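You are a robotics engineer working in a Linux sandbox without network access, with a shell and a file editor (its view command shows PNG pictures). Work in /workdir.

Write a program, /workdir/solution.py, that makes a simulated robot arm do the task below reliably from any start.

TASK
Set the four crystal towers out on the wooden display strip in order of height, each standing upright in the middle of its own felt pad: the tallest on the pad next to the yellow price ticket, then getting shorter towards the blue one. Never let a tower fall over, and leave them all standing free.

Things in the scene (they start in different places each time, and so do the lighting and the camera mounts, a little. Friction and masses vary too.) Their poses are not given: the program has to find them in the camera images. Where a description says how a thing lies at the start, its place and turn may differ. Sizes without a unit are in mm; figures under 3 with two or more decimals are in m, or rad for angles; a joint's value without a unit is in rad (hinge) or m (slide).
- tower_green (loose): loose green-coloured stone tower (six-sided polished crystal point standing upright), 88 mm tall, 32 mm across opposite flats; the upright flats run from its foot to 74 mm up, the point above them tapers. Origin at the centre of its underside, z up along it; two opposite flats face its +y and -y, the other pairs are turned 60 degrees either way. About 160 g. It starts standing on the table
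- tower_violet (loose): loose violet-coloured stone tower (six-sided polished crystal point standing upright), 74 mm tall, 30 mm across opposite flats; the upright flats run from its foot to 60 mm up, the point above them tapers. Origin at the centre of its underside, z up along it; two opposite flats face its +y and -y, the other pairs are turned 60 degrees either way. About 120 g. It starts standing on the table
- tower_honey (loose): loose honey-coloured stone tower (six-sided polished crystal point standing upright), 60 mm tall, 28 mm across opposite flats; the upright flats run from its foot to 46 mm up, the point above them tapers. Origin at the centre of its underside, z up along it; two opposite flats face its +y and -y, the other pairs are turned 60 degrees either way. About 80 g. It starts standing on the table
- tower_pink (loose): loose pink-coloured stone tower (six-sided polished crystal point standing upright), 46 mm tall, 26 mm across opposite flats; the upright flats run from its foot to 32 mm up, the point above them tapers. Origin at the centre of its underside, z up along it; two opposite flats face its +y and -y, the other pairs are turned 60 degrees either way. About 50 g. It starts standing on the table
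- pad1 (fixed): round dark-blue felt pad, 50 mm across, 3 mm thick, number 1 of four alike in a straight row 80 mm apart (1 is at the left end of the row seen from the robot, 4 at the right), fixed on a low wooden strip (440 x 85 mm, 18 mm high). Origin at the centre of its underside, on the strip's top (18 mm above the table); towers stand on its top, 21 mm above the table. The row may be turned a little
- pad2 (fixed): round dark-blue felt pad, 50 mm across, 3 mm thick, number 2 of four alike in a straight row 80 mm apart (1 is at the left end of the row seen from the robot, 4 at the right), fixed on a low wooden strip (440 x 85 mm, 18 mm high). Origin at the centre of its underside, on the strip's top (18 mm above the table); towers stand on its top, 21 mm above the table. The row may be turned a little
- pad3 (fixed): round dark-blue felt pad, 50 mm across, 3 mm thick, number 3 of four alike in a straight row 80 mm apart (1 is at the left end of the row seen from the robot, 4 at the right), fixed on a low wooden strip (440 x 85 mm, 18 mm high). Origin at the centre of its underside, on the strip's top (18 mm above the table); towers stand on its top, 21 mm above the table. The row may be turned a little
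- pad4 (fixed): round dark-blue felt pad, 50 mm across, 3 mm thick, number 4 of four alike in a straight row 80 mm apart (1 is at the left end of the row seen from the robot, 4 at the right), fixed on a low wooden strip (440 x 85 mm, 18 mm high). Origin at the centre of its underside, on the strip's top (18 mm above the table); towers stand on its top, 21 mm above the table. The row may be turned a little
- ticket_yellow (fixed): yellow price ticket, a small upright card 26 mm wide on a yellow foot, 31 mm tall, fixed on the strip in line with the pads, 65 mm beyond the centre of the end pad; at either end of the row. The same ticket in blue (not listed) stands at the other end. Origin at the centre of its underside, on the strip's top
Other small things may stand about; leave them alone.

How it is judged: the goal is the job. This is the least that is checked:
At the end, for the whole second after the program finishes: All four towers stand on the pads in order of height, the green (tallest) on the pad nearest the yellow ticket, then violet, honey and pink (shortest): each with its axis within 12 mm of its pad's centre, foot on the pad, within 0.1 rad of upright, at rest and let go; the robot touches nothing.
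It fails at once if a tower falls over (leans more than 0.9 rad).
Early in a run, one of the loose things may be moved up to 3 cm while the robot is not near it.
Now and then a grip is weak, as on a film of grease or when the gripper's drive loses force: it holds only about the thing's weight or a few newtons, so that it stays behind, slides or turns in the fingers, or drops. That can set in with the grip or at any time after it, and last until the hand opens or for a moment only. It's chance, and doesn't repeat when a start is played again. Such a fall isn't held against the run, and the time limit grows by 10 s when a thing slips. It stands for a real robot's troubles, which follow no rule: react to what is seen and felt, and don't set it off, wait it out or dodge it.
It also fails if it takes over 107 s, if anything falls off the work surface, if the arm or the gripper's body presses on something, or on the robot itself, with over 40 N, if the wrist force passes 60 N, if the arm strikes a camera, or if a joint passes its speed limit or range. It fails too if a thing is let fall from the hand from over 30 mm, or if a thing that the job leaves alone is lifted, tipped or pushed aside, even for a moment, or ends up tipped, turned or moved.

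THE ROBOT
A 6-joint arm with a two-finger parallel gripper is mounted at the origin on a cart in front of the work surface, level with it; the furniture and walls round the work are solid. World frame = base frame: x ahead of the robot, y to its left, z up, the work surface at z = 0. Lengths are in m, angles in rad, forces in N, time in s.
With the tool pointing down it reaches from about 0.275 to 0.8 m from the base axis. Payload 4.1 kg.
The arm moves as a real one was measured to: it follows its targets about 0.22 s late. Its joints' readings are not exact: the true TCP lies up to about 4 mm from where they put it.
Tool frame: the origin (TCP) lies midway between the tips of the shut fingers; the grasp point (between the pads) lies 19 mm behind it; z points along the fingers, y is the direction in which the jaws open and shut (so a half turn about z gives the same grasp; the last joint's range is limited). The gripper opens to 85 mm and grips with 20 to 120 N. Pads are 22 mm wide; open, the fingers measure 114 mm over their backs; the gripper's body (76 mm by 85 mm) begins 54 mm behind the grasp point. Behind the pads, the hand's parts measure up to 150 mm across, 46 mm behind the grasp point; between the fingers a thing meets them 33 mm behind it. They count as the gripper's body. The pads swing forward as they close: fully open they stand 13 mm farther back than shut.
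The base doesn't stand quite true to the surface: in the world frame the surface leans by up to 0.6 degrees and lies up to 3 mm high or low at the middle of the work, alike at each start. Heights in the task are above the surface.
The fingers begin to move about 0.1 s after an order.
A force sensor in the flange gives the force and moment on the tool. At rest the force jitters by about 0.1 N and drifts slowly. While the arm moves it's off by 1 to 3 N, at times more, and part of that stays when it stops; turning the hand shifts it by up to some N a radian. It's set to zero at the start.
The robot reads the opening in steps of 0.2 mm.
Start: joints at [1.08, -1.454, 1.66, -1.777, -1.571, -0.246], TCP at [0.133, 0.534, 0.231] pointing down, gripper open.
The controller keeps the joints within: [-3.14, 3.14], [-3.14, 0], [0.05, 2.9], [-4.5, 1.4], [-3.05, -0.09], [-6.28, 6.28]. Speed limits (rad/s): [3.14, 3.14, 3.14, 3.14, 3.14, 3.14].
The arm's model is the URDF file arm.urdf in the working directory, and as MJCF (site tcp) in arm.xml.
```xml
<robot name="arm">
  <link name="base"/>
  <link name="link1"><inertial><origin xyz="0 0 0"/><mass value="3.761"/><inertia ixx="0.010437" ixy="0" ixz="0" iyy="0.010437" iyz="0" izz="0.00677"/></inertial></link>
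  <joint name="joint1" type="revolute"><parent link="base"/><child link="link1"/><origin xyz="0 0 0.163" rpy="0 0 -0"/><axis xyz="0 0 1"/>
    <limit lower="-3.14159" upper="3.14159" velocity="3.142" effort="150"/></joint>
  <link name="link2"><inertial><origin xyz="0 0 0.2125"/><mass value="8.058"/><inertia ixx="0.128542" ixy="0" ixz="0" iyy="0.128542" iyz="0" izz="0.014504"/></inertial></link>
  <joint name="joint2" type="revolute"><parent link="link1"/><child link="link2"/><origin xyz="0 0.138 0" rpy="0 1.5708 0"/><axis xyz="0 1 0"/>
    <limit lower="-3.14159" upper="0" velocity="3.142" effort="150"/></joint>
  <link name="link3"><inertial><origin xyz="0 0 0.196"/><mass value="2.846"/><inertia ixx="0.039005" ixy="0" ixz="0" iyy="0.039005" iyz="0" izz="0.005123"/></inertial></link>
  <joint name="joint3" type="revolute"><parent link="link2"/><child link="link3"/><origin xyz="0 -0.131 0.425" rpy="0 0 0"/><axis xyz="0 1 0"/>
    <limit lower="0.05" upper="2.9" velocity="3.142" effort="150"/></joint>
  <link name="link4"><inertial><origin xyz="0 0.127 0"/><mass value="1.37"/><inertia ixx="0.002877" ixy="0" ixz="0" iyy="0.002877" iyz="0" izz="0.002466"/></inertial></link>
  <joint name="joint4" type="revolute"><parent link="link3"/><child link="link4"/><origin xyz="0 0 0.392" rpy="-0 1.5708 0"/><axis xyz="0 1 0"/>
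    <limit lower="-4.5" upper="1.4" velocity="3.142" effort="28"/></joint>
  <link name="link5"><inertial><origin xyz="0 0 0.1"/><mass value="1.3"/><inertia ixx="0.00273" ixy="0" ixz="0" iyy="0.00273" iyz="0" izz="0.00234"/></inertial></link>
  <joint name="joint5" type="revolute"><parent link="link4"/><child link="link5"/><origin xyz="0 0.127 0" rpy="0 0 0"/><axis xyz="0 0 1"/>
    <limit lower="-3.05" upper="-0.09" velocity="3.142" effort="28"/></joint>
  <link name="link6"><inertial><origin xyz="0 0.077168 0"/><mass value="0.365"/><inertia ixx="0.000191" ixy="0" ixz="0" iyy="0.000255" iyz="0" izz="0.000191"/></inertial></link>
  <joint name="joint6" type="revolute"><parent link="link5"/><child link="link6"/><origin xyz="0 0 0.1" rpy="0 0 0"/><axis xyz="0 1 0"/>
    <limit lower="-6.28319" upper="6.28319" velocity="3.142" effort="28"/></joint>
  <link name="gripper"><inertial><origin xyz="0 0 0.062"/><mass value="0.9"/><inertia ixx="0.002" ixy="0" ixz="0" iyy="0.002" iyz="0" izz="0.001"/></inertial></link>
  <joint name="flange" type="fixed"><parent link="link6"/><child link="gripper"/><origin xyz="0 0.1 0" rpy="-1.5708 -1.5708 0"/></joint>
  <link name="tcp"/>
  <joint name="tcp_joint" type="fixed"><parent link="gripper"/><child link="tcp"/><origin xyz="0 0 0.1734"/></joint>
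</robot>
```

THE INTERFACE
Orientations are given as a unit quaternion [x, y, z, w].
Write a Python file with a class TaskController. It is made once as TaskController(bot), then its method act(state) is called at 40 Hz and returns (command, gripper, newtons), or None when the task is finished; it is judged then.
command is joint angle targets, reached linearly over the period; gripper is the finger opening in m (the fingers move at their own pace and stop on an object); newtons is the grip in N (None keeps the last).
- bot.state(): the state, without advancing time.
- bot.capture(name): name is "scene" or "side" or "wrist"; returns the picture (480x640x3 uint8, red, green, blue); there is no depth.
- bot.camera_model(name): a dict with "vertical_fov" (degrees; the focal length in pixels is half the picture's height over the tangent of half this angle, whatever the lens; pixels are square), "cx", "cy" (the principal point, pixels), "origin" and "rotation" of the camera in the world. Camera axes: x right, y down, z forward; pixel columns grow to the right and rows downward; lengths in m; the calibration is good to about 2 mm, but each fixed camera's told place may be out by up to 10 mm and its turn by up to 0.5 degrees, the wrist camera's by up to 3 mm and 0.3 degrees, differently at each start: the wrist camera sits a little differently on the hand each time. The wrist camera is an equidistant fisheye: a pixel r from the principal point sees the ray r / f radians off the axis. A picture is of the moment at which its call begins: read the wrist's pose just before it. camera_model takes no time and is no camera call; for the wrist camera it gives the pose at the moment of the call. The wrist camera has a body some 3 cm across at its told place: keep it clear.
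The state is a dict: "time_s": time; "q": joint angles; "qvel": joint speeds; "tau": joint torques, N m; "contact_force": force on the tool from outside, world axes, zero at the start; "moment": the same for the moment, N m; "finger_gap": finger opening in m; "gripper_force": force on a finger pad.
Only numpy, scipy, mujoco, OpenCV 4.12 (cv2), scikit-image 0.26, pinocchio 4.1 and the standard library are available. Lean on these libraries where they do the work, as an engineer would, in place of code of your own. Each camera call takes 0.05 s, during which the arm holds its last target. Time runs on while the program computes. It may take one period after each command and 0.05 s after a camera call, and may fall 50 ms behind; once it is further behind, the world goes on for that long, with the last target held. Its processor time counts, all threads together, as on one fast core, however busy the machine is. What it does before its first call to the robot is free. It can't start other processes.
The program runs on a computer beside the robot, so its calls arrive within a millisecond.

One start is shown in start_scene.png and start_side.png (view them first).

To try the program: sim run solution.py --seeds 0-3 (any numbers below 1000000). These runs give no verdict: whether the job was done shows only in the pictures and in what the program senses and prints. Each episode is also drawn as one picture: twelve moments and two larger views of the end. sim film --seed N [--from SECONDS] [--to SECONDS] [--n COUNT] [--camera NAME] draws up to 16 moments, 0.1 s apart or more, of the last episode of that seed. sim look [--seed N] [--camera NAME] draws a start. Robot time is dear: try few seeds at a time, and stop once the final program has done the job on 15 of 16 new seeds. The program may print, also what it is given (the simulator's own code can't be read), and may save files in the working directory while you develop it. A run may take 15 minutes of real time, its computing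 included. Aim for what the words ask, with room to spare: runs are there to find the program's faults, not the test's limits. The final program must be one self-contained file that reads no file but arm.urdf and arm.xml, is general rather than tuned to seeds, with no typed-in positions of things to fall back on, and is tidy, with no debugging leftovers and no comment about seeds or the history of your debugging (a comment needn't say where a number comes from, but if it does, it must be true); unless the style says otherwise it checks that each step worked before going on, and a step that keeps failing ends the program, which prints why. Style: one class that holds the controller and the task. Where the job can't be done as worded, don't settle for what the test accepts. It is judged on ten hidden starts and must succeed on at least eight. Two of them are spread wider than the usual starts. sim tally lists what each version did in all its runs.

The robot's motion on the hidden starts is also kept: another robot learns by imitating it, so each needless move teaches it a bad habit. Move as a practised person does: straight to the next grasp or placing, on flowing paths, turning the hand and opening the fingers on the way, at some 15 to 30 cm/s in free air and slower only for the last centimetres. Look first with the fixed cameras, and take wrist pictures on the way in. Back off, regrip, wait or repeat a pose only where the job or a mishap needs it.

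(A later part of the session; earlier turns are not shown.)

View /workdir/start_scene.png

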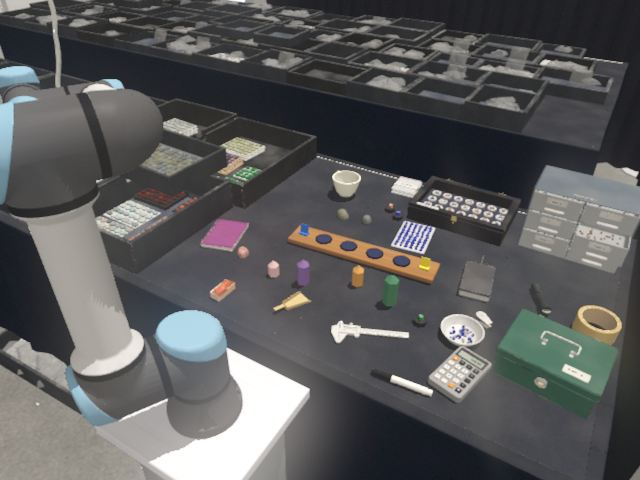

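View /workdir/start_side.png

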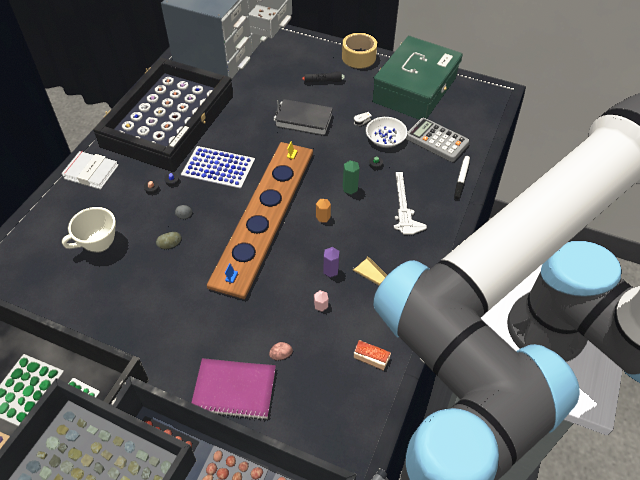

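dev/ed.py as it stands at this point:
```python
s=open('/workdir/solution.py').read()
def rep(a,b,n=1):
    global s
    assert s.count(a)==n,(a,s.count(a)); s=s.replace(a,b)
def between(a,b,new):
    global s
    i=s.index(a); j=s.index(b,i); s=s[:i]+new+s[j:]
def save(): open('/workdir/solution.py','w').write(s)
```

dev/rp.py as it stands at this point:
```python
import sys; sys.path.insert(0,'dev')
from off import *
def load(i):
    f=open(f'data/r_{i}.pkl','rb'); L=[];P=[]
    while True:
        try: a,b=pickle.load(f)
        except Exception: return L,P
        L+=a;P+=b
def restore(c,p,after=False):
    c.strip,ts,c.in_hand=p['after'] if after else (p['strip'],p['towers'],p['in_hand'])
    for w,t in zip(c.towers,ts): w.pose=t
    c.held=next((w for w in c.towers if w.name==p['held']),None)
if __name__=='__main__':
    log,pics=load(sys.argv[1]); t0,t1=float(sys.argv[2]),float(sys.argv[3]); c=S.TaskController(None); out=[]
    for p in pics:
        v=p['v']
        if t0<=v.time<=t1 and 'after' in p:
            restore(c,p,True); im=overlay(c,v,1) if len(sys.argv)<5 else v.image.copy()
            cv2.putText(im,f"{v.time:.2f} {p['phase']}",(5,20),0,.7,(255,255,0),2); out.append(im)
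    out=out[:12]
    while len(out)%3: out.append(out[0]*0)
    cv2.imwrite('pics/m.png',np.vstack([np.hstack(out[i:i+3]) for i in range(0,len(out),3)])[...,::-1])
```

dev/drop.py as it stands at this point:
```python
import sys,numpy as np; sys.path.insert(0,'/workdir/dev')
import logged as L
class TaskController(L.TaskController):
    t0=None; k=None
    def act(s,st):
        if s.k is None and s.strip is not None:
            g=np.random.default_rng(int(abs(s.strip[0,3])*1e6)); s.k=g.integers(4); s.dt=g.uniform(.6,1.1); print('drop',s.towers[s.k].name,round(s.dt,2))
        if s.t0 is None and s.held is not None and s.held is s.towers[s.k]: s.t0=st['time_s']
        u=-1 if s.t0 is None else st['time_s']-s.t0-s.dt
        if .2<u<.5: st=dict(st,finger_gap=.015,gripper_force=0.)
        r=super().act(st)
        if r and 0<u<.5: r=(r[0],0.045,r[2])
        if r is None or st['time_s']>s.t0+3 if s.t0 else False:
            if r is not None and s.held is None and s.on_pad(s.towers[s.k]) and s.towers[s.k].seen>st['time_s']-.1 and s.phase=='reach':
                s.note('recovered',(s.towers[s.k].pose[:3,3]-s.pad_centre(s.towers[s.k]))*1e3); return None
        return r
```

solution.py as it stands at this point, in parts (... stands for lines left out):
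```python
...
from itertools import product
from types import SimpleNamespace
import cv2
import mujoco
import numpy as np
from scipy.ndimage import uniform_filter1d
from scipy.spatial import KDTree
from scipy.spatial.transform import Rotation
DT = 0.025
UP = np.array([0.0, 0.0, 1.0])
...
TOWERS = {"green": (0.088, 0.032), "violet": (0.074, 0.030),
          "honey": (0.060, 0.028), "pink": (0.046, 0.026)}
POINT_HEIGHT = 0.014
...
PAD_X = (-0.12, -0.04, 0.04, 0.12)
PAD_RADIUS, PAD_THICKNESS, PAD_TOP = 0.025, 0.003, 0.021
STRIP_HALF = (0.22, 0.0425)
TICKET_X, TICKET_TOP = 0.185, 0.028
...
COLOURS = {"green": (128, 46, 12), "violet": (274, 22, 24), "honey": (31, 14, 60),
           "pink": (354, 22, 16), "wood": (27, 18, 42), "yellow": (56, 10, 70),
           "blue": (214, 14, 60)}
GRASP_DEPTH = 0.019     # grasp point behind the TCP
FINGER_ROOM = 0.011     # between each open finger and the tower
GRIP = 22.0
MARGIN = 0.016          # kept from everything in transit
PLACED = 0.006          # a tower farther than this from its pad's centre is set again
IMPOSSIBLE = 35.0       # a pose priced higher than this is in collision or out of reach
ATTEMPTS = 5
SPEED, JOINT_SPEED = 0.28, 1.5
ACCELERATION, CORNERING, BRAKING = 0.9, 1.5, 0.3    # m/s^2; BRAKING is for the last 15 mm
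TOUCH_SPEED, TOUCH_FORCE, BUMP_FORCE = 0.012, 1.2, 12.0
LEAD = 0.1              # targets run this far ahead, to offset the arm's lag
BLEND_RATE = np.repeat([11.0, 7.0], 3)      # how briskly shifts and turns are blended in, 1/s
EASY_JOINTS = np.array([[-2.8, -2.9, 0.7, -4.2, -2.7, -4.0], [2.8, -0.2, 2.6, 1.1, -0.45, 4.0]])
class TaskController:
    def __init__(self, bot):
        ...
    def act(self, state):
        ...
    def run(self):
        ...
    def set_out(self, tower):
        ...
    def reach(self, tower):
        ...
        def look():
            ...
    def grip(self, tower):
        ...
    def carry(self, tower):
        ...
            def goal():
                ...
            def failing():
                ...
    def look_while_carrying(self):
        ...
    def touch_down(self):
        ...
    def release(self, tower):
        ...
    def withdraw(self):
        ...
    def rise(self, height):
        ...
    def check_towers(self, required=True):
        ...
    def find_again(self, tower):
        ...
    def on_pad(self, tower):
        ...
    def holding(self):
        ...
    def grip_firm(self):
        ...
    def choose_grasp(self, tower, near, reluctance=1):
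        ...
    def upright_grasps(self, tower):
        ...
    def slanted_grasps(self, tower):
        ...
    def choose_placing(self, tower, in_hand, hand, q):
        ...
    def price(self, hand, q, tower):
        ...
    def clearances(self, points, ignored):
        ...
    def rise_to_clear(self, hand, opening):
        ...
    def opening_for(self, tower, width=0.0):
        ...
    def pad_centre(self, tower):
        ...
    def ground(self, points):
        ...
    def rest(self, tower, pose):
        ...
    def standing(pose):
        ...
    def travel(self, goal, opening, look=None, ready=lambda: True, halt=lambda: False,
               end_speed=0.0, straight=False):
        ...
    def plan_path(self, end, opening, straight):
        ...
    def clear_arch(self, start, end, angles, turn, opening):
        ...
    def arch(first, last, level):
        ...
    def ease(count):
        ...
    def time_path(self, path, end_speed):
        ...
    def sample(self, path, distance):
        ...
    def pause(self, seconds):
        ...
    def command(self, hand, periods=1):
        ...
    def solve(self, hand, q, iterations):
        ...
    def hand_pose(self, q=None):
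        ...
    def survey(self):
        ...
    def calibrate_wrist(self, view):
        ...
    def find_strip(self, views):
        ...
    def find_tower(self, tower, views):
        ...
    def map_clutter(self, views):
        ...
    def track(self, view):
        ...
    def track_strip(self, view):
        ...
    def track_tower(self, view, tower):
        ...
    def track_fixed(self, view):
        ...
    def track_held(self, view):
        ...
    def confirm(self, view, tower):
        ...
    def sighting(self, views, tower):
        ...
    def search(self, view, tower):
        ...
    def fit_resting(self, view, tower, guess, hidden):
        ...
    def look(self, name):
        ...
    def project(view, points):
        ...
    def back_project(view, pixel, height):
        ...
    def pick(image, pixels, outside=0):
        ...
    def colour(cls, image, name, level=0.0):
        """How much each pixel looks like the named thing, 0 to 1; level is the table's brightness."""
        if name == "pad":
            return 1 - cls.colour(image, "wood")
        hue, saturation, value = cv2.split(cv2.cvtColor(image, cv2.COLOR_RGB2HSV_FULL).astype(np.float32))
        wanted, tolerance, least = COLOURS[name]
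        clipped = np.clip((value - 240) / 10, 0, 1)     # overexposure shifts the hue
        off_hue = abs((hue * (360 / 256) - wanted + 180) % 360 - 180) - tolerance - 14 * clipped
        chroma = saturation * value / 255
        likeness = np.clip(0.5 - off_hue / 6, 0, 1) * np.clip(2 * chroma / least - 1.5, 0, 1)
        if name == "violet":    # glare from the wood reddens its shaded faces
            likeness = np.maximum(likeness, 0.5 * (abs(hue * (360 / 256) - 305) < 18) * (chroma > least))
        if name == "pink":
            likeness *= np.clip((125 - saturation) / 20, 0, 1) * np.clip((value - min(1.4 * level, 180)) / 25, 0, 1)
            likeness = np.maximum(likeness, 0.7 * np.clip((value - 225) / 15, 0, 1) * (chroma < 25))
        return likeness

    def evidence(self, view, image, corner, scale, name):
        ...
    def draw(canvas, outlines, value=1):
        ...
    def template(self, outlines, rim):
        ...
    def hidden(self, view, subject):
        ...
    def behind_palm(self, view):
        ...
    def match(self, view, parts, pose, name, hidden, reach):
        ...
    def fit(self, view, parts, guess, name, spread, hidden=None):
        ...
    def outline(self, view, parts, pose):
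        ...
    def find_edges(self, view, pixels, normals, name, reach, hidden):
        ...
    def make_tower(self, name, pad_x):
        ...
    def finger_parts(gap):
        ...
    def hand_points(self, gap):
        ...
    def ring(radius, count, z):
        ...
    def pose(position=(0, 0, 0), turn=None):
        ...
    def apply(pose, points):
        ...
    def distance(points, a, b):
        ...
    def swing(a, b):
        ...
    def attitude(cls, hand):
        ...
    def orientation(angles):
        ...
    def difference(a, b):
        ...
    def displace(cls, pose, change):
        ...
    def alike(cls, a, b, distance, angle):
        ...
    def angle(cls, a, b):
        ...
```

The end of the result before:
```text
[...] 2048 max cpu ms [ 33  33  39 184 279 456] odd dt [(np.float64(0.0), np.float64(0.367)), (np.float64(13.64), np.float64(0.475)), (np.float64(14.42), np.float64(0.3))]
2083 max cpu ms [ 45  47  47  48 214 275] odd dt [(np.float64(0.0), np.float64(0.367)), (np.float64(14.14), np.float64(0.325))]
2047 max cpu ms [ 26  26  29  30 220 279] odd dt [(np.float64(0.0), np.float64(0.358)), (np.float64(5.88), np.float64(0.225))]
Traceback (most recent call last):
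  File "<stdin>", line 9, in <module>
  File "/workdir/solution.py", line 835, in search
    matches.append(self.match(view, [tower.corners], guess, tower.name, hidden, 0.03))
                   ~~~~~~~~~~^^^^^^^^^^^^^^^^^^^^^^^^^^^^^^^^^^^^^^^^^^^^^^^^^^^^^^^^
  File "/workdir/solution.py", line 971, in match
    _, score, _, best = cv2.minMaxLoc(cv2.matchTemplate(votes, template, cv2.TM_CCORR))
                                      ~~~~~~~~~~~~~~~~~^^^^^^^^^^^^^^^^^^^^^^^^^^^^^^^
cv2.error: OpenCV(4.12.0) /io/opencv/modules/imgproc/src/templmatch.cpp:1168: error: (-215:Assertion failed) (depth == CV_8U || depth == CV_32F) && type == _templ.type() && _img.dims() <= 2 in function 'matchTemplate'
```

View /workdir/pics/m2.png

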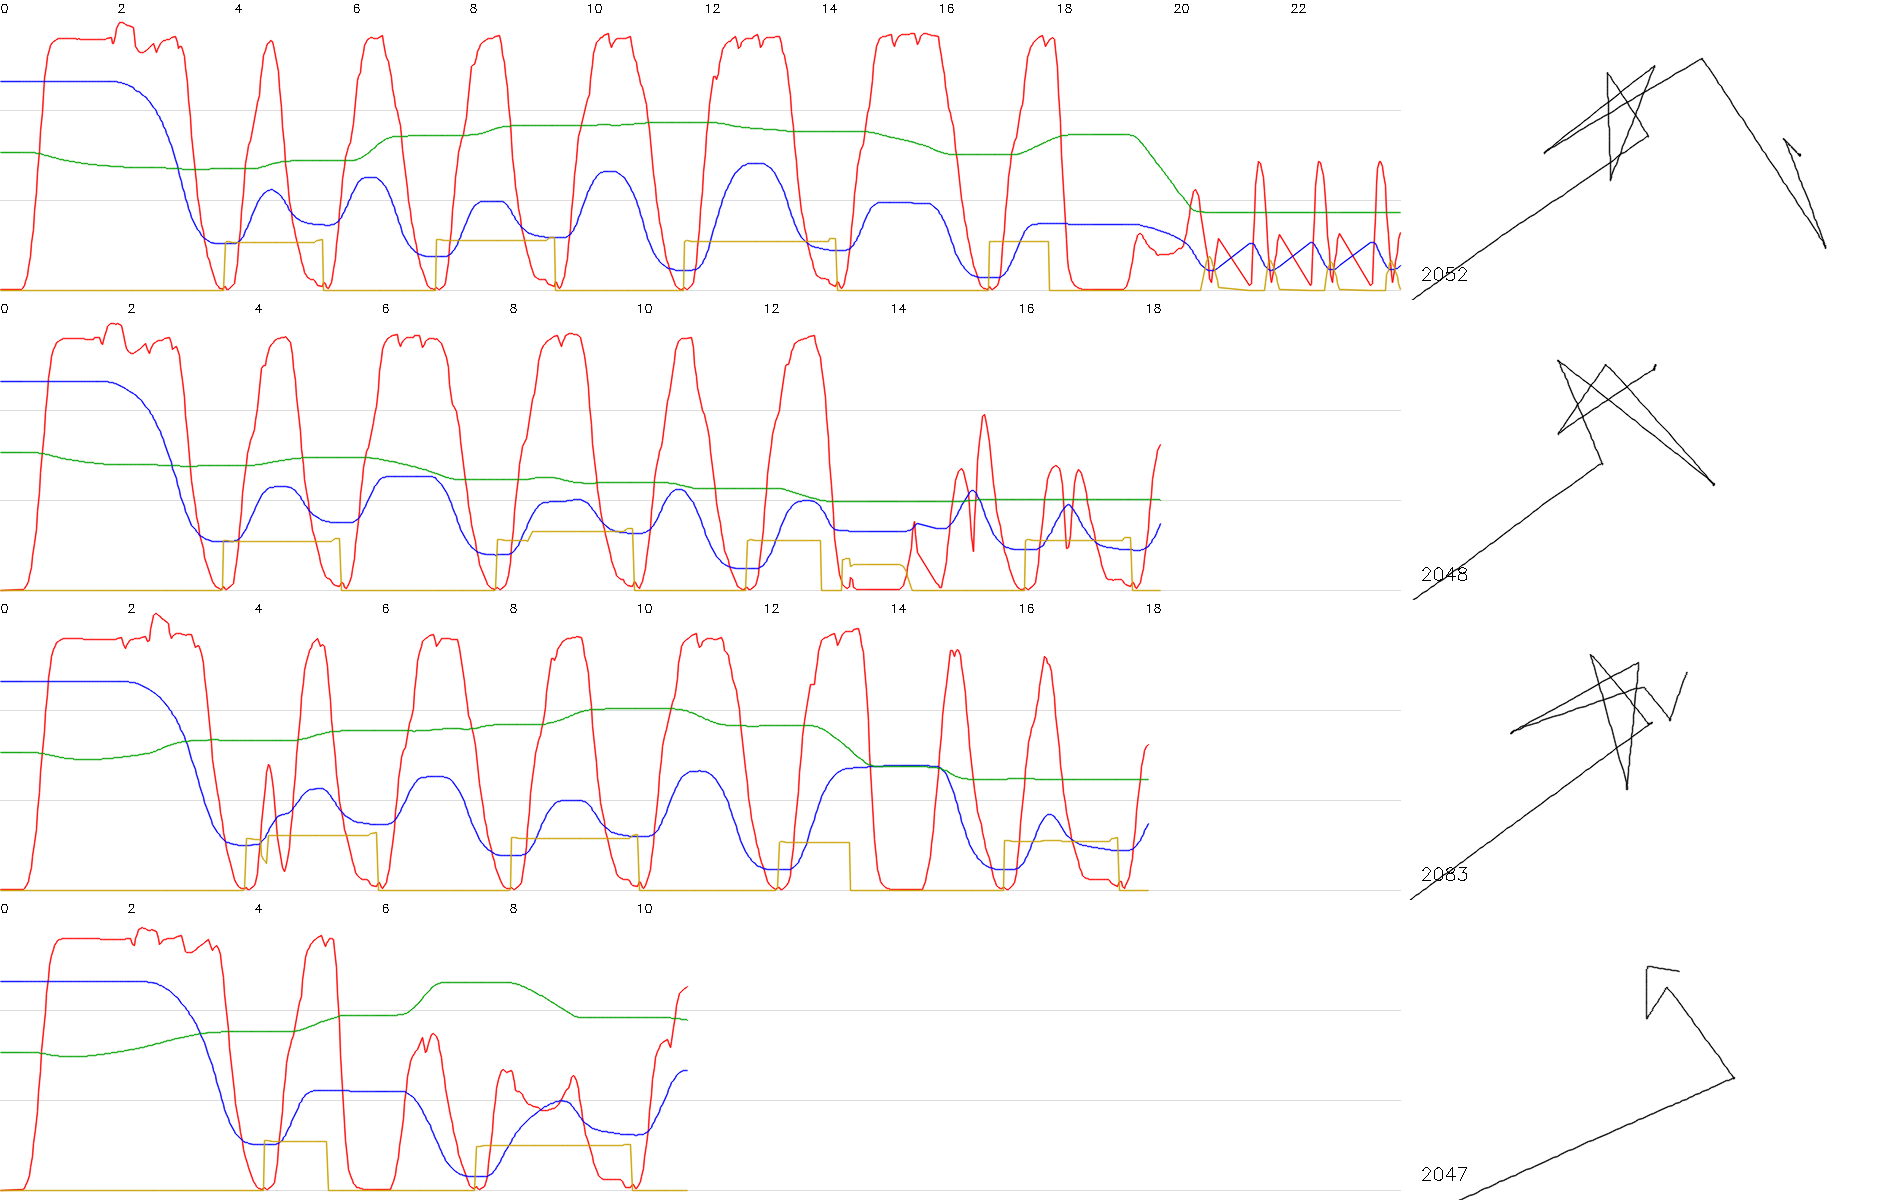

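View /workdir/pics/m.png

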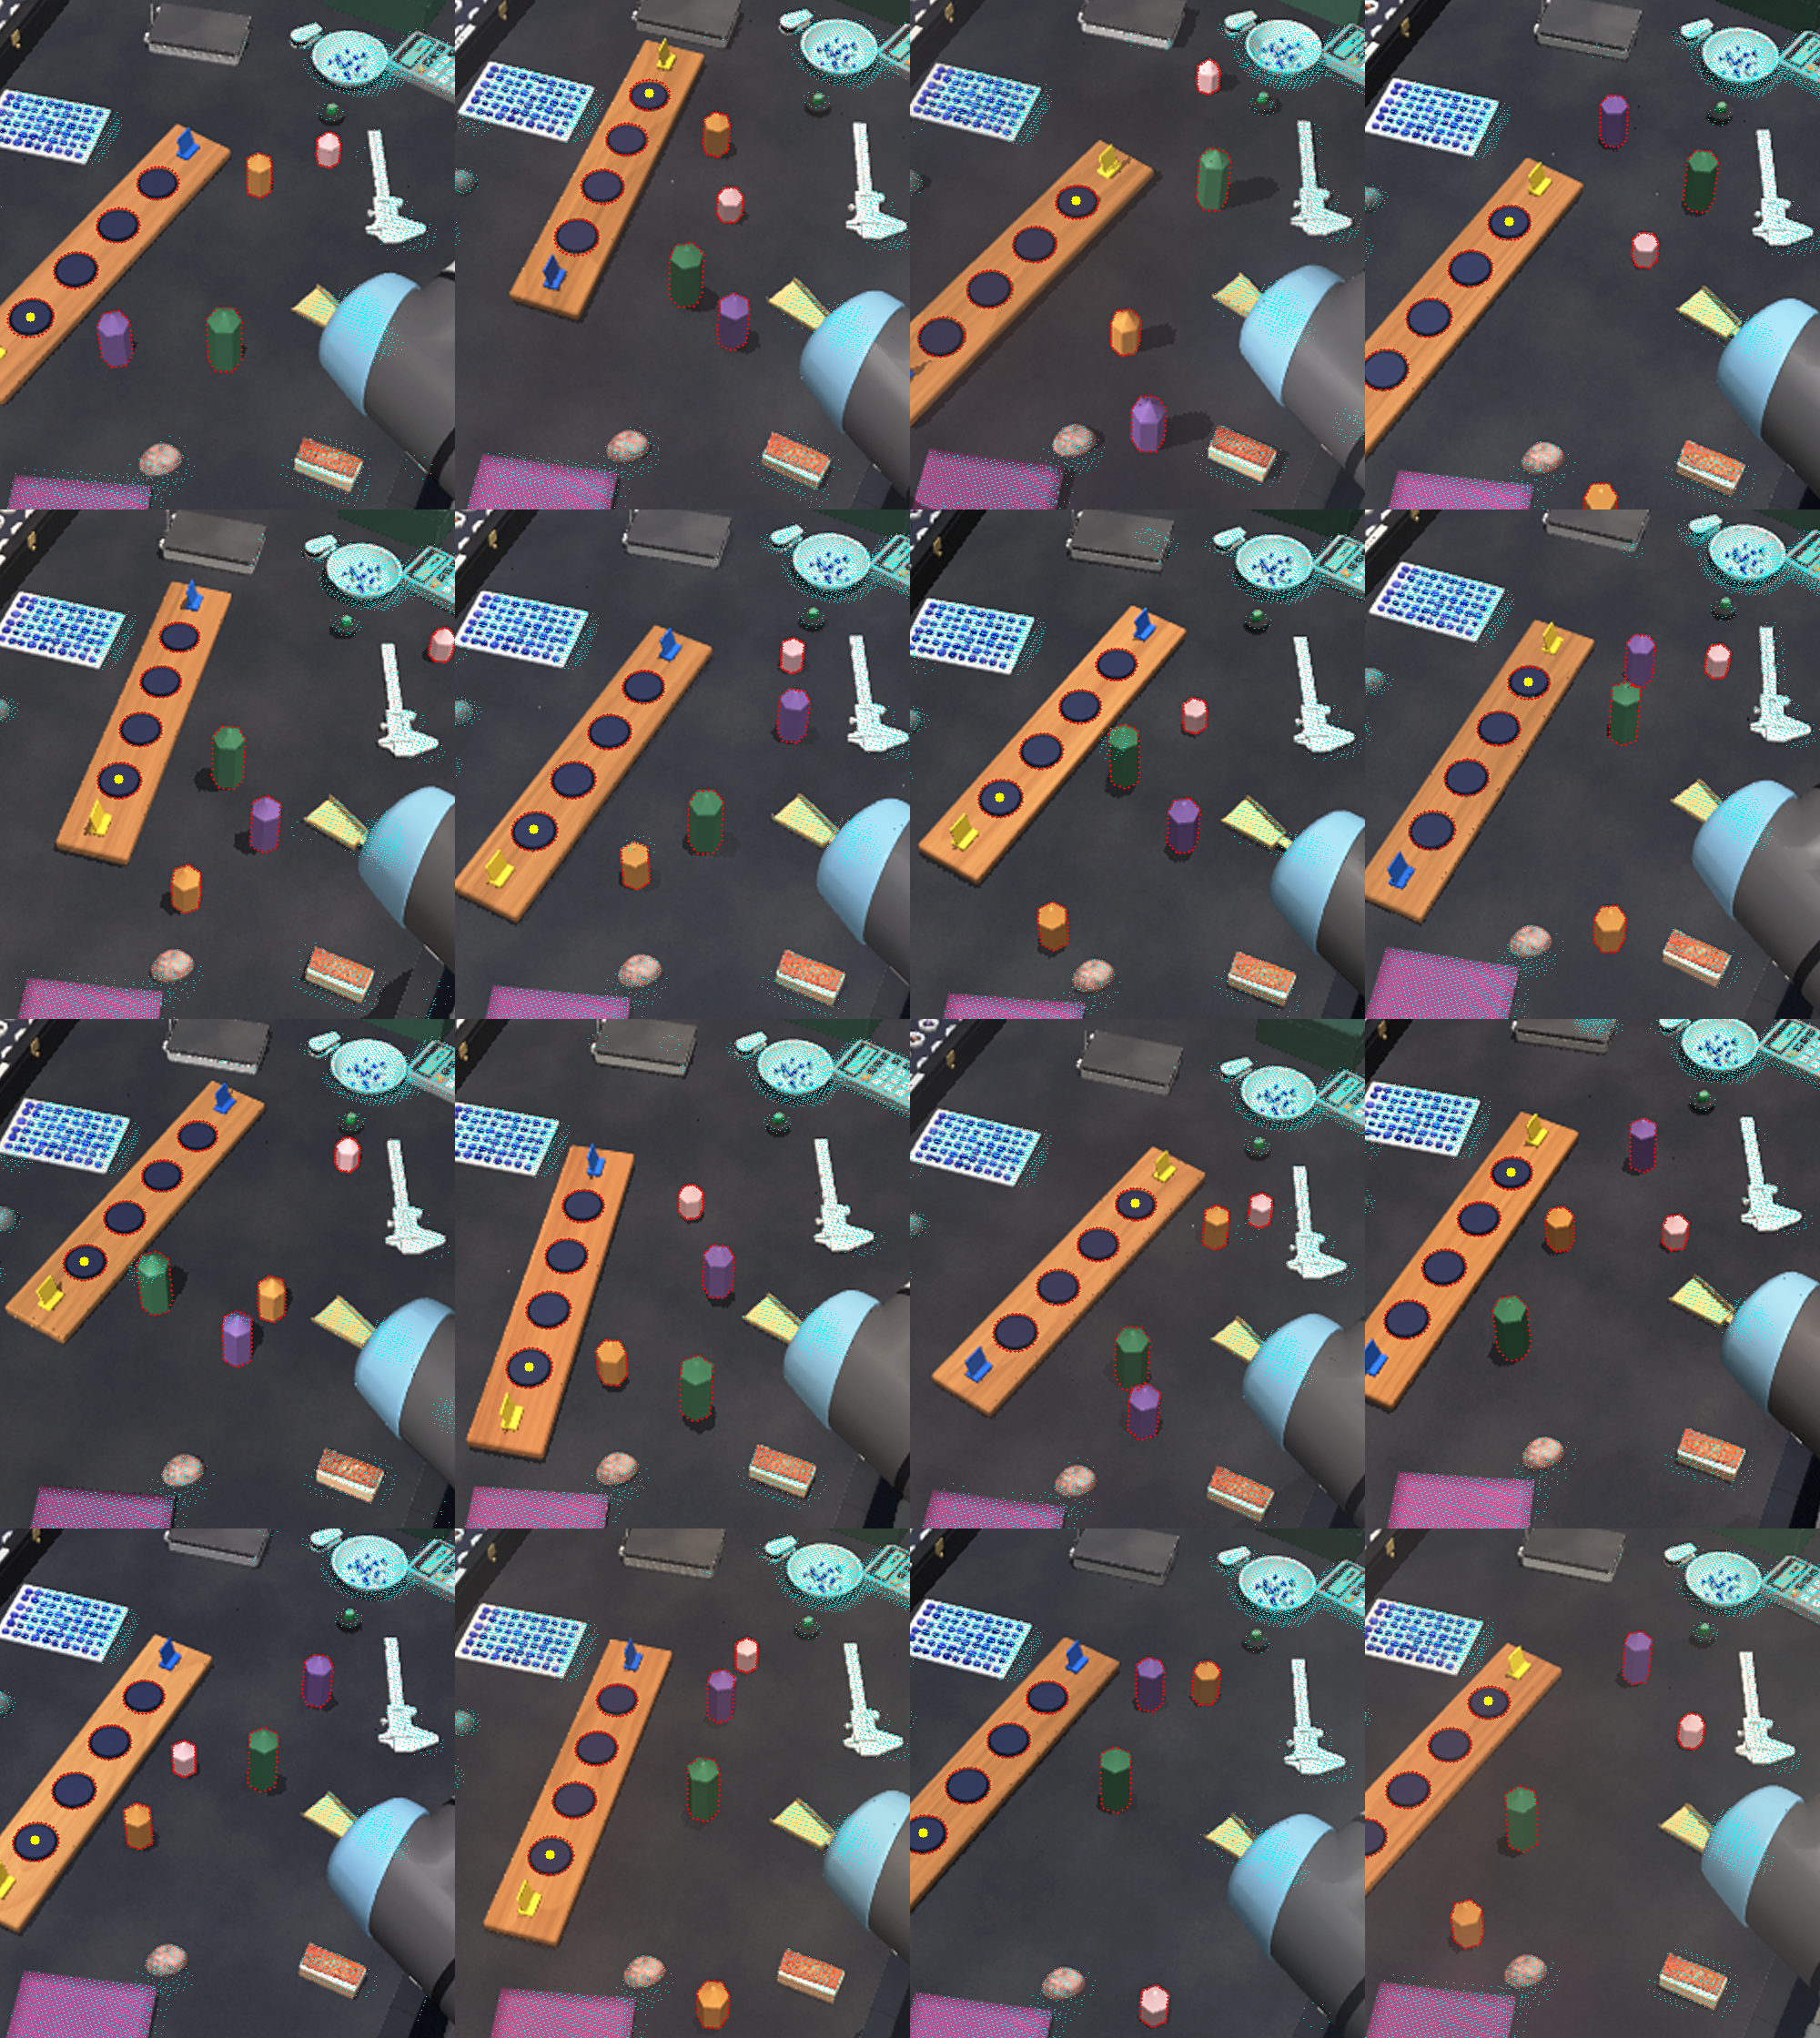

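```bash
cd /workdir; python3 - <<'E'
import sys; sys.path.insert(0,'dev')
from ed import *
rep('''np.maximum(likeness, 0.5 * (abs(hue * (360 / 256) - 305) < 18) * (chroma > least))''','''np.where((abs(hue - 305) < 18) & (chroma > least), np.maximum(likeness, 0.5), likeness)''')
rep('''        wanted, tolerance, least = COLOURS[name]
''','''        hue *= 360 / 256
        wanted, tolerance, least = COLOURS[name]
''')
rep("abs((hue * (360 / 256) - wanted","abs((hue - wanted")
save()
E
python3 - <<'E'
import sys; sys.path.insert(0,'/workdir/dev')
from rp import *
c=S.TaskController(None); np.set_printoptions(precision=3,suppress=True)
for i,k,t0,t1 in ((2091,1,10,12.5),(2049,0,5.5,9),(2048,2,13.4,14.6)):
  log,pics=load(i)
  for p in pics:
    v=p['v']
    if t0<v.time<t1:
        restore(c,p); w=c.towers[k]; f=c.search(v,w); print(i,v.name,round(f.quality,2),round(f.visible,2),round(f.merit,2),f.pose[:3,3],f.pose[:3,2],c.pad_centre(w))
E
wc solution.py; sed -n 1,470p solution.py
```

```text
2091 wrist 0.81 1.0 0.72 [0.655 0.049 0.026] [0. 0. 1.] [0.655 0.051 0.026]
2091 side 0.68 1.0 0.33 [0.657 0.046 0.026] [0. 0. 1.] [0.655 0.051 0.026]
2091 scene 0.96 1.0 0.84 [0.658 0.047 0.026] [0. 0. 1.] [0.655 0.051 0.026]
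2091 wrist 0.74 1.0 0.66 [0.659 0.049 0.026] [0. 0. 1.] [0.655 0.051 0.026]
2091 side 0.87 1.0 0.79 [0.656 0.047 0.026] [0. 0. 1.] [0.655 0.051 0.026]
2091 scene 0.87 1.0 0.79 [0.657 0.047 0.026] [0. 0. 1.] [0.655 0.051 0.026]
2049 wrist 0.99 0.61 0.8 [ 0.58  -0.039  0.021] [-0.113 -0.123  0.986] [ 0.598 -0.023  0.021]
2049 side 0.96 1.0 0.92 [ 0.598 -0.098  0.034] [-0.285  0.957  0.05 ] [ 0.598 -0.023  0.021]
2049 scene 0.92 1.0 0.85 [ 0.582 -0.036  0.022] [-0.094 -0.131  0.987] [ 0.598 -0.023  0.021]
2049 wrist 0.98 1.0 0.95 [ 0.58  -0.038  0.021] [-0.144 -0.149  0.978] [ 0.598 -0.023  0.021]
2049 side 0.96 1.0 0.92 [ 0.577 -0.027  0.038] [ 0.287 -0.957 -0.05 ] [ 0.598 -0.023  0.021]
2049 scene 0.95 1.0 0.87 [ 0.583 -0.036  0.022] [-0.098 -0.136  0.986] [ 0.598 -0.023  0.021]
2049 wrist 0.97 1.0 0.93 [ 0.58  -0.038  0.021] [-0.146 -0.147  0.978] [ 0.598 -0.023  0.021]
2049 side 0.95 1.0 0.91 [ 0.598 -0.098  0.034] [-0.285  0.957  0.05 ] [ 0.598 -0.023  0.021]
2049 scene 0.95 1.0 0.87 [ 0.582 -0.036  0.022] [-0.093 -0.133  0.987] [ 0.598 -0.023  0.021]
2048 wrist 0.42 0.88 0.27 [ 0.615 -0.046  0.04 ] [0.284 0.959 0.   ] [ 0.617 -0.006  0.026]
2048 side 0.75 1.0 0.58 [0.386 0.012 0.019] [-0.982  0.189  0.   ] [ 0.617 -0.006  0.026]
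2048 scene 0.9 1.0 0.72 [ 0.632 -0.01   0.026] [0. 0. 1.] [ 0.617 -0.006  0.026]
2048 wrist 0.97 1.0 0.64 [ 0.625 -0.009  0.026] [0. 0. 1.] [ 0.617 -0.006  0.026]
2048 wrist 0.98 0.97 0.64 [ 0.625 -0.009  0.026] [0. 0. 1.] [ 0.617 -0.006  0.026]
2048 side 0.78 1.0 0.59 [0.383 0.006 0.019] [-0.927  0.375  0.   ] [ 0.617 -0.006  0.026]
 1134  6968 60912 solution.py
"""Set four crystal towers out on the display strip in order of height.

The fixed cameras find the strip and the towers. Wrist pictures taken on the way refine them by
fitting their outlines, and the moving hand blends the corrections in. Poses are 4x4 matrices.
"""
from itertools import product
from types import SimpleNamespace

import cv2
import mujoco
import numpy as np
from scipy.ndimage import uniform_filter1d
from scipy.spatial import KDTree
from scipy.spatial.transform import Rotation

DT = 0.025
UP = np.array([0.0, 0.0, 1.0])

# Towers, tallest first: height and width across the flats.
TOWERS = {"green": (0.088, 0.032), "violet": (0.074, 0.030),
          "honey": (0.060, 0.028), "pink": (0.046, 0.026)}
POINT_HEIGHT = 0.014

# The strip's frame lies in the middle of the row, level with the pads' tops; x runs from the
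# yellow ticket to the blue one.
PAD_X = (-0.12, -0.04, 0.04, 0.12)
PAD_RADIUS, PAD_THICKNESS, PAD_TOP = 0.025, 0.003, 0.021
STRIP_HALF = (0.22, 0.0425)
TICKET_X, TICKET_TOP = 0.185, 0.028

# Hue and its tolerance in degrees, and the least chroma in grey levels.
COLOURS = {"green": (128, 46, 12), "violet": (274, 22, 24), "honey": (31, 14, 60),
           "pink": (354, 22, 16), "wood": (27, 18, 42), "yellow": (56, 10, 70),
           "blue": (214, 14, 60)}

GRASP_DEPTH = 0.019     # grasp point behind the TCP
FINGER_ROOM = 0.011     # between each open finger and the tower
GRIP = 22.0
MARGIN = 0.016          # kept from everything in transit
PLACED = 0.006          # a tower farther than this from its pad's centre is set again
IMPOSSIBLE = 35.0       # a pose priced higher than this is in collision or out of reach
ATTEMPTS = 5

SPEED, JOINT_SPEED = 0.28, 1.5
ACCELERATION, CORNERING, BRAKING = 0.9, 1.5, 0.3    # m/s^2; BRAKING is for the last 15 mm
TOUCH_SPEED, TOUCH_FORCE, BUMP_FORCE = 0.012, 1.2, 12.0
LEAD = 0.1              # targets run this far ahead, to offset the arm's lag
BLEND_RATE = np.repeat([11.0, 7.0], 3)      # how briskly shifts and turns are blended in, 1/s
EASY_JOINTS = np.array([[-2.8, -2.9, 0.7, -4.2, -2.7, -4.0], [2.8, -0.2, 2.6, 1.1, -0.45, 4.0]])


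class TaskController:
    def __init__(self, bot):
        cv2.setNumThreads(1)
        self.model = mujoco.MjModel.from_xml_path("arm.xml")
        self.data = mujoco.MjData(self.model)
        self.bot = bot
        self.towers = [self.make_tower(name, x) for name, x in zip(TOWERS, PAD_X)]
        self.pads = [np.vstack([self.ring(PAD_RADIUS, 36, z) for z in (0, -PAD_THICKNESS)])
                     + [x, 0, 0] for x in PAD_X]
        self.strip = None
        self.strip_fixed = False    # has the wrist camera measured the strip yet?
        self.strip_seen_at = {}     # where each fixed camera puts the strip
        self.clutter = None         # points of other things, in the strip's frame
        self.mount_error = np.zeros(3)
        self.held = None
        self.in_hand = None         # pose of the held tower in the tool frame
        self.seen_in_hand = None    # the same as the wrist camera measures it
        self.slipped = False        # has it been seen to move in the fingers?
        self.state = self.q = self.target = None
        self.blocked = []           # grasps that the hand bumped into something on its way to
        self.bumped = False         # did the last move end in a bump?
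        self.opening = 0.085
        self.script = self.run()

    def act(self, state):
        self.state = state
        try:
            return next(self.script, None)
        except RuntimeError as reason:
            print(f"Giving up: {reason}")
            return None

    # ------------------------------------------------------------------ the task

    def run(self):
        self.q = np.array(self.state["q"])
        self.target = self.hand_pose()
        self.survey()
        while True:
            for tower in self.towers:
                if not self.on_pad(tower):
                    yield from self.set_out(tower)
                    break
            else:
                yield from self.withdraw()
                yield from self.check_towers()
                if all(map(self.on_pad, self.towers)):
                    print("All four towers stand on their pads.")
                    return

    def set_out(self, tower):
        """One attempt at a tower. Whatever goes wrong, it ends with an empty hand."""
        tower.attempts += 1
        if tower.attempts > ATTEMPTS:
            raise RuntimeError(f"the {tower.name} tower is not on its pad after {ATTEMPTS} attempts")
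        if not (yield from self.reach(tower)):
            print(f"Could not get round the {tower.name} tower; looking again.")
            yield from self.withdraw()
        elif not (yield from self.grip(tower)):
            print(f"No firm grip on the {tower.name} tower; looking again.")
            yield from self.release(tower)
            yield from self.withdraw()
        elif (yield from self.carry(tower)):
            yield from self.release(tower)
            return
        else:
            print(f"The {tower.name} tower slipped out of the fingers; looking for it.")
            yield from self.release(tower)
            yield from self.rise(0.03)
        yield from self.find_again(tower)
        yield from self.check_towers(required=False)

    def reach(self, tower):
        """Bring the open hand round the tower, looking at it on the way in."""
        upright = self.standing(tower.pose)
        grasp = self.choose_grasp(tower, self.target)
        chosen = np.linalg.inv(tower.pose) @ grasp

        def look():
            nonlocal grasp
            self.track(self.look("wrist"))
            grasp = self.choose_grasp(tower, grasp, reluctance=3) if upright else tower.pose @ chosen

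        if self.alike(grasp, self.target, 0.003, 0.1):
            return True
        arrived = yield from self.travel(
            lambda: grasp, self.opening_for(tower), look,
            ready=lambda: not upright or tower.seen > self.state["time_s"] - 1.0)
        if self.bumped:
            self.blocked.append(grasp)
        return arrived

    def grip(self, tower):
        """Close on the tower, and once more if the grip feels weak."""
        for _ in range(2):
            self.opening = 0.0
            yield self.command(self.target)
            self.track_fixed(self.look("side"))
            gaps = [self.state["finger_gap"]]
            for _ in range(40):
                yield self.command(self.target)
                gaps.append(self.state["finger_gap"])
                stalled = len(gaps) > 8 and gaps[-5] - gaps[-1] < 3e-4
                if stalled or (self.grip_firm() and gaps[-2] - gaps[-1] < 3e-4):
                    break
            if not tower.width - 0.003 < gaps[-1] < 2 * tower.radius + 0.003:
                return False
            if self.grip_firm():
                self.held, self.in_hand = tower, np.linalg.inv(self.hand_pose()) @ tower.pose
                self.in_hand[1, 3] = 0.0
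                self.seen_in_hand, self.slipped = None, False
                return True
            print(f"The grip on the {tower.name} tower is weak; gripping again.")
            yield from self.release(tower)
        return False

    def carry(self, tower):
        """Stand the held tower on its pad, or back where it was if the grip fails on lifting.

        False if it left the fingers.
        """
        origin, gripped = tower.pose, self.in_hand
        returning = False
        for _ in range(ATTEMPTS):
            turn = self.choose_placing(tower, self.in_hand, self.target, self.q)[1]

            def goal():
                spot = origin if returning else self.pose(self.pad_centre(tower)) @ turn
                return self.pose(0.003 * UP) @ spot @ np.linalg.inv(self.in_hand)

            def failing():
                lifting = np.linalg.norm((self.hand_pose() @ gripped - origin)[:2, 3]) < 0.004
                return lifting and not returning and (self.slipped or not self.grip_firm())

            arrived = yield from self.travel(goal, 0.0, self.look_while_carrying, end_speed=TOUCH_SPEED,
                                             halt=lambda: failing() or not self.holding())
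            if not self.holding():
                return False
            miss = self.difference(self.target, goal())
            over_spot = np.linalg.norm(miss[:2]) < 0.003 and np.linalg.norm(miss[3:]) < 0.05
            if (arrived or (self.bumped and over_spot)) and (yield from self.touch_down()):
                return True
            self.look_while_carrying()
            slipping = self.slipped or not self.grip_firm()
            if slipping and not returning and np.linalg.norm((tower.pose - origin)[:2, 3]) < 0.05:
                print(f"The grip on the {tower.name} tower is failing; putting it back.")
                returning = True
        raise RuntimeError(f"the {tower.name} tower cannot be set down")

    def look_while_carrying(self):
        view = self.look("wrist")
        self.track_held(view)
        self.track(view)

    def touch_down(self):
        """Creep down until the ground takes the tower's weight, then take the load off."""
        forces, step = [], self.pose(-TOUCH_SPEED * DT * UP)
        landed = self.bumped
        while not landed:
            if len(forces) == 75 or not self.holding():
                return False
            self.target = step @ self.target
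            yield self.command(self.pose(-TOUCH_SPEED * LEAD * UP) @ self.target)
            forces.append(self.state["contact_force"][2])
            landed = len(forces) > 2 and (forces[-1] - np.median(forces[-8:]) > 2 * TOUCH_FORCE
                                          or min(forces[-2:]) - np.median(forces[-8:]) > TOUCH_FORCE)
            if not landed and len(forces) % 25 == 0:
                # A weak grip passes on little force, but the tower is seen to ride up in the fingers.
                before, view = self.in_hand, self.look("wrist")
                self.track_held(view)
                landed = (view.hand @ (self.in_hand - before))[2, 3] > 0.002
        self.target = self.pose([0, 0, self.hand_pose()[2, 3] - self.target[2, 3]]) @ self.target
        return True

    def release(self, tower):
        if self.held:
            tower.pose = self.rest(tower, self.hand_pose() @ self.in_hand)
        self.held = None
        gripped = max(self.state["finger_gap"], tower.width)
        self.opening = min(self.opening_for(tower, gripped), 0.085)
        yield self.command(self.target)
        self.track_fixed(self.look("side"))
        for _ in range(40):
            yield self.command(self.target)
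            if self.state["finger_gap"] > min(gripped + 0.004, self.opening - 0.002):
                break

    def withdraw(self):
        """Rise straight until the fingers are clear of the tower between them."""
        rise = self.rise_to_clear(self.target, self.opening)
        if rise > 0:
            yield from self.rise(rise + 0.03)

    def rise(self, height):
        above = self.pose(height * UP) @ self.target
        yield from self.travel(lambda: above, self.opening, straight=True)

    def check_towers(self, required=True):
        """See that the towers are where they are thought to be, and find any that is not.

        Unless required, a tower that no camera shows elsewhere is taken to be merely hidden.
        """
        views = [self.look(name) for name in ("wrist", "side", "scene")]
        self.track(views[0])
        for tower in self.towers:
            if tower.seen == views[0].time or any(self.confirm(view, tower) for view in views[1:]):
                continue
            if required or self.sighting(views[1:], tower) is not None:
                yield from self.find_again(tower)

    def find_again(self, tower):
        """Find a tower, standing or lying: from where the hand is, or else from above it."""
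        for good_enough in (0.8, 0.72, 0.62):
            view = self.look("wrist")
            fit = self.search(view, tower)
            if fit.quality > good_enough and fit.visible > good_enough and fit.merit > 0.4:
                tower.pose, tower.doubt, tower.seen = fit.pose, 0.0, view.time
                return
            spot = self.sighting([self.look("side"), self.look("scene")], tower)
            if spot is None:
                spot = tower.pose[:3, 3]
            bearing = np.arctan2(spot[1], spot[0])
            distance = np.clip(np.hypot(spot[0], spot[1]) - 0.04, 0.33, 0.72)
            lookout = self.pose([distance * np.cos(bearing), distance * np.sin(bearing), 0.15],
                                Rotation.from_euler("xz", [np.pi, bearing]))
            if np.linalg.norm((lookout - self.target)[:3, 3]) > 0.02:
                yield from self.travel(lambda: lookout, 0.07)
            yield from self.pause(0.1)
        raise RuntimeError(f"the {tower.name} tower cannot be found again")

    def on_pad(self, tower):
        offset = tower.pose[:2, 3] - self.pad_centre(tower)[:2]
        return self.standing(tower.pose) and np.linalg.norm(offset) < PLACED

    def holding(self):
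        return self.state["finger_gap"] > self.held.width - 0.004

    def grip_firm(self):
        return self.state["gripper_force"] > 0.7 * GRIP

    # ------------------------------------------------------------------ choosing poses

    def choose_grasp(self, tower, near, reluctance=1):
        """The grasp that has room round it and needs the least turning from the pose near."""
        upright = self.standing(tower.pose)
        options = []
        for grasp in self.upright_grasps(tower) if upright else self.slanted_grasps(tower):
            grasp = tower.pose @ grasp
            cost, q = self.price(grasp, self.q, tower)
            # With the last joint near zero the camera faces the strip; at first that is worth a turn.
            cost += reluctance * self.angle(near, grasp) + (0.4 if self.strip_fixed else 1.3) * abs(q[5])
            cost += sum(IMPOSSIBLE for blocked in self.blocked if self.alike(grasp, blocked, 0.005, 0.1))
            if upright:
                cost += 5 * max(abs(q[5]) - 2.2, 0)
            else:
                cost += self.choose_placing(tower, np.linalg.inv(grasp) @ tower.pose, grasp, q)[0]
            options.append((cost, grasp))
        cost, grasp = min(options, key=lambda option: option[0])
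        if cost > IMPOSSIBLE and not upright:
            raise RuntimeError(f"the {tower.name} tower lies where the hand has no room to stand it up")
        return grasp

    def upright_grasps(self, tower):
        """From above, across each pair of flats; in the tower's frame."""
        height = max(tower.height - 0.022, 0.028) - GRASP_DEPTH
        return [self.pose(height * UP, Rotation.from_euler("xz", [np.pi, turn]))
                for turn in np.arange(6) * np.pi / 3]

    def slanted_grasps(self, tower):
        """For a lying tower (its y is up): leaning over its point, so that a quarter turn stands it up."""
        grasps = []
        for slant in np.radians([20, 32, 45, 58]):
            lowest = GRASP_DEPTH * np.cos(slant) + 0.011 * np.sin(slant)
            point = [0, lowest + 0.004 - tower.width / 2, max(tower.height / 2 + 0.004, 0.028)]
            grasps += [self.pose(point, Rotation.from_euler("zx", [side, np.pi / 2 + slant]))
                       @ self.pose(GRASP_DEPTH * UP) for side in (-np.pi / 2, np.pi / 2)]
        return grasps

    def choose_placing(self, tower, in_hand, hand, q):
        """The cost and the upright turn of the held tower that suits its pad best."""
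        now = hand @ in_hand
        righted = self.displace(now, np.r_[-now[:3, 3], self.swing(now[:3, 2], UP)])
        best = (np.inf, None)
        for change in sorted(np.arange(-12, 12) * np.pi / 12, key=abs):
            turn = self.displace(righted, np.r_[0, 0, 0, change * UP])
            placing = self.pose(self.pad_centre(tower)) @ turn @ np.linalg.inv(in_hand)
            cost = self.angle(hand, placing)
            if cost < best[0]:
                price, there = self.price(placing, q, tower)
                cost += price + 3 * max(abs(there[5]) - 1.6, 0) * self.standing(now)
                if cost < best[0]:
                    best = (cost, turn)
        return best

    def price(self, hand, q, tower):
        """What a pose costs, in radians of turning, for being cramped; and its joint angles."""
        q = self.solve(hand, q, 14)
        unreached = np.linalg.norm(self.difference(hand, self.hand_pose(q)))
        strain = np.maximum(EASY_JOINTS[0] - q, 0).sum() + np.maximum(q - EASY_JOINTS[1], 0).sum()
        housing = np.vstack([self.ring(0.055, 6, -0.035), -0.065 * UP])
        wrist = (self.data.xpos[4:7, None] + housing).reshape(-1, 3)
        body = self.hand_points(self.opening_for(tower))
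        points = self.apply(hand, body)
        table = self.strip[2, 3] - PAD_TOP
        rooms = self.clearances(np.vstack([points, wrist]), tower)
        rooms[1] = max(rooms[1], 0.002)     # the clutter map errs on the large side
        # Each room is scaled to MARGIN: the fingertips may come close to the table, the wrist may not.
        rooms = np.r_[rooms, (points[:, 2].min() - table) * 8, (wrist[:, 2].min() - table) / 6,
                      (points[body[:, 2] < -0.04, 2].min() - table) / 1.5,
                      self.distance(points, *self.data.xpos[3:5]) - 0.06]
        crowding = (MARGIN / np.clip(rooms, 0.0005, MARGIN) - 1).sum()
        return 1000 * unreached + 30 * strain + 1.3 * crowding, q

    def clearances(self, points, ignored):
        """The least distances from the points to the strip, the clutter and each tower."""
        local = self.apply(np.linalg.inv(self.strip), points)
        low = local[local[:, 2] < 0.05]
        rooms = np.full(2 + len(self.towers), np.inf)
        if len(low):
            x, y, z = abs(low[:, 0]), abs(low[:, 1]), low[:, 2]
            board = np.c_[x - STRIP_HALF[0], y - STRIP_HALF[1], z]
            ticket = np.c_[abs(x - TICKET_X) - 0.01, y - 0.013, z - TICKET_TOP]
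            rooms[0] = np.linalg.norm(np.maximum(np.vstack([board, ticket]), 0), axis=1).min()
            rooms[1] = self.clutter.query(low, distance_upper_bound=2 * MARGIN)[0].min()
        for i, tower in enumerate(self.towers, 2):
            if tower is not ignored:
                shoulder = self.apply(tower.pose, (tower.height - POINT_HEIGHT) * UP)
                rooms[i] = self.distance(points, tower.pose[:3, 3], shoulder) - tower.radius - tower.doubt
        return rooms

    def rise_to_clear(self, hand, opening):
        """How far the hand must rise for its fingertips to be level with the tower between them."""
        tips = self.apply(hand, self.hand_points(opening))[:, 2].min()
        rise = 0.0
        for tower in self.towers:
            corners = self.apply(tower.pose, tower.corners)
            if np.linalg.norm(corners.mean(axis=0)[:2] - hand[:2, 3]) < 0.04:
                rise = max(rise, corners[:, 2].max() - tips)
        return rise

    def opening_for(self, tower, width=0.0):
        """Room for a standing tower's flats or a lying one's corners, and at least for the given width."""
        if self.standing(tower.pose):
            return max(tower.width, width) + 2 * FINGER_ROOM
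        return max(2 * tower.radius, width) + 1.3 * FINGER_ROOM

    def pad_centre(self, tower):
        return self.apply(self.strip, np.array([tower.pad_x, 0, 0]))

    def ground(self, points):
        """The height of the pad, strip or table under each point."""
        local = self.apply(np.linalg.inv(self.strip), points)
        on_pad = np.hypot(local[:, :1] - PAD_X, local[:, 1:2]).min(axis=1) < PAD_RADIUS
        on_strip = (abs(local[:, :2]) < STRIP_HALF).all(axis=1)
        local[:, 2] = np.select([on_pad, on_strip], [0, -PAD_THICKNESS], -PAD_TOP)
        return self.apply(self.strip, local)[:, 2]

    def rest(self, tower, pose):
        """The pose next to the given one in which the tower rests: on its foot, or on a flat."""
        if self.standing(pose):
            foot = np.r_[pose[:2, 3], self.ground(pose[None, :3, 3])]
            turn = Rotation.from_euler("z", np.arctan2(pose[1, 0], pose[0, 0]))
            for centre in map(self.pad_centre, self.towers):
                outward = np.r_[(foot - centre)[:2], 0]
                overhang = np.linalg.norm(outward) - PAD_RADIUS
                if -0.002 < overhang < 0.9 * tower.radius:      # half on a pad, it leans
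                    lean = PAD_THICKNESS / (overhang + tower.radius)
                    foot[2] = centre[2] - lean * overhang
                    turn = Rotation.from_rotvec(lean * np.cross(UP, outward) / np.linalg.norm(outward)) * turn
            return self.pose(foot, turn)
        middle = (tower.height - POINT_HEIGHT) / 2
        centre, heading = self.apply(pose, middle * UP), np.arctan2(pose[1, 2], pose[0, 2])
        along, slopes = np.linspace(-middle, middle, 25), np.linspace(-0.6, 0.6, 49)
        below = self.ground(centre + np.outer(along, [np.cos(heading), np.sin(heading), 0]))
        heights = (below - np.outer(slopes, along)).max(axis=1)
        best = (heights + slopes * 0.002).argmin()      # the point draws the balance its way
        pitch = np.arctan(slopes[best])
        centre[2] = heights[best] + tower.width / 2 / np.cos(pitch)
        turn = Rotation.from_euler("xz", [np.pi / 2 - pitch, heading + np.pi / 2])
        return self.pose(centre, turn) @ self.pose(-middle * UP)

    @staticmethod
    def standing(pose):
        return pose[2, 2] > 0.8

    # ------------------------------------------------------------------ moving

    def travel(self, goal, opening, look=None, ready=lambda: True, halt=lambda: False,
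               end_speed=0.0, straight=False):
        """Fly to goal(), which may shift as look() takes pictures. False if it stopped short.

        The hand comes down to its goal only once ready() holds and it is lined up. It brakes
        when halt() holds, and stops dead if it is then descending or if it bumps into something.
        """
        planned = goal()
        path = self.plan_path(planned, opening, straight)
        timing = self.time_path(path, end_speed)
        last_shot = timing.entry + 0.17
        shots = list(np.linspace(last_shot, 0, int(last_shot / 0.36) + 1)) if look else []
        if not self.held:
            shots = shots[:-1][:5]
        shift, shift_rate = np.zeros(6), np.zeros(6)
        clock, pace, waited, halted = 0.0, 1.0, 0, False
        before, periods, usual_force = self.target, 1, self.state["contact_force"]
        while clock < timing.duration:
            force = self.state["contact_force"]
            self.bumped = not straight and clock > 0.2 and np.linalg.norm(force - usual_force) > BUMP_FORCE
            usual_force = usual_force + 0.15 * (force - usual_force)
            halted = halted or halt()
            if self.bumped or (halted and self.target[2, 3] < self.hand_pose()[2, 3] - 0.003):
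                self.target = self.hand_pose()
                return False
            wanted = self.difference(goal(), planned)
            error = wanted - shift
            lined_up = np.linalg.norm(error[:2]) < 0.014 and np.linalg.norm(error[3:]) < 0.3
            waiting = timing.entry - 0.03 < clock < timing.entry + 0.1 and not (ready() and lined_up)
            pace = np.clip(pace + (-0.15 if waiting or halted else 0.1), 0, 1)
            if pace == 0:
                waited += 1
```

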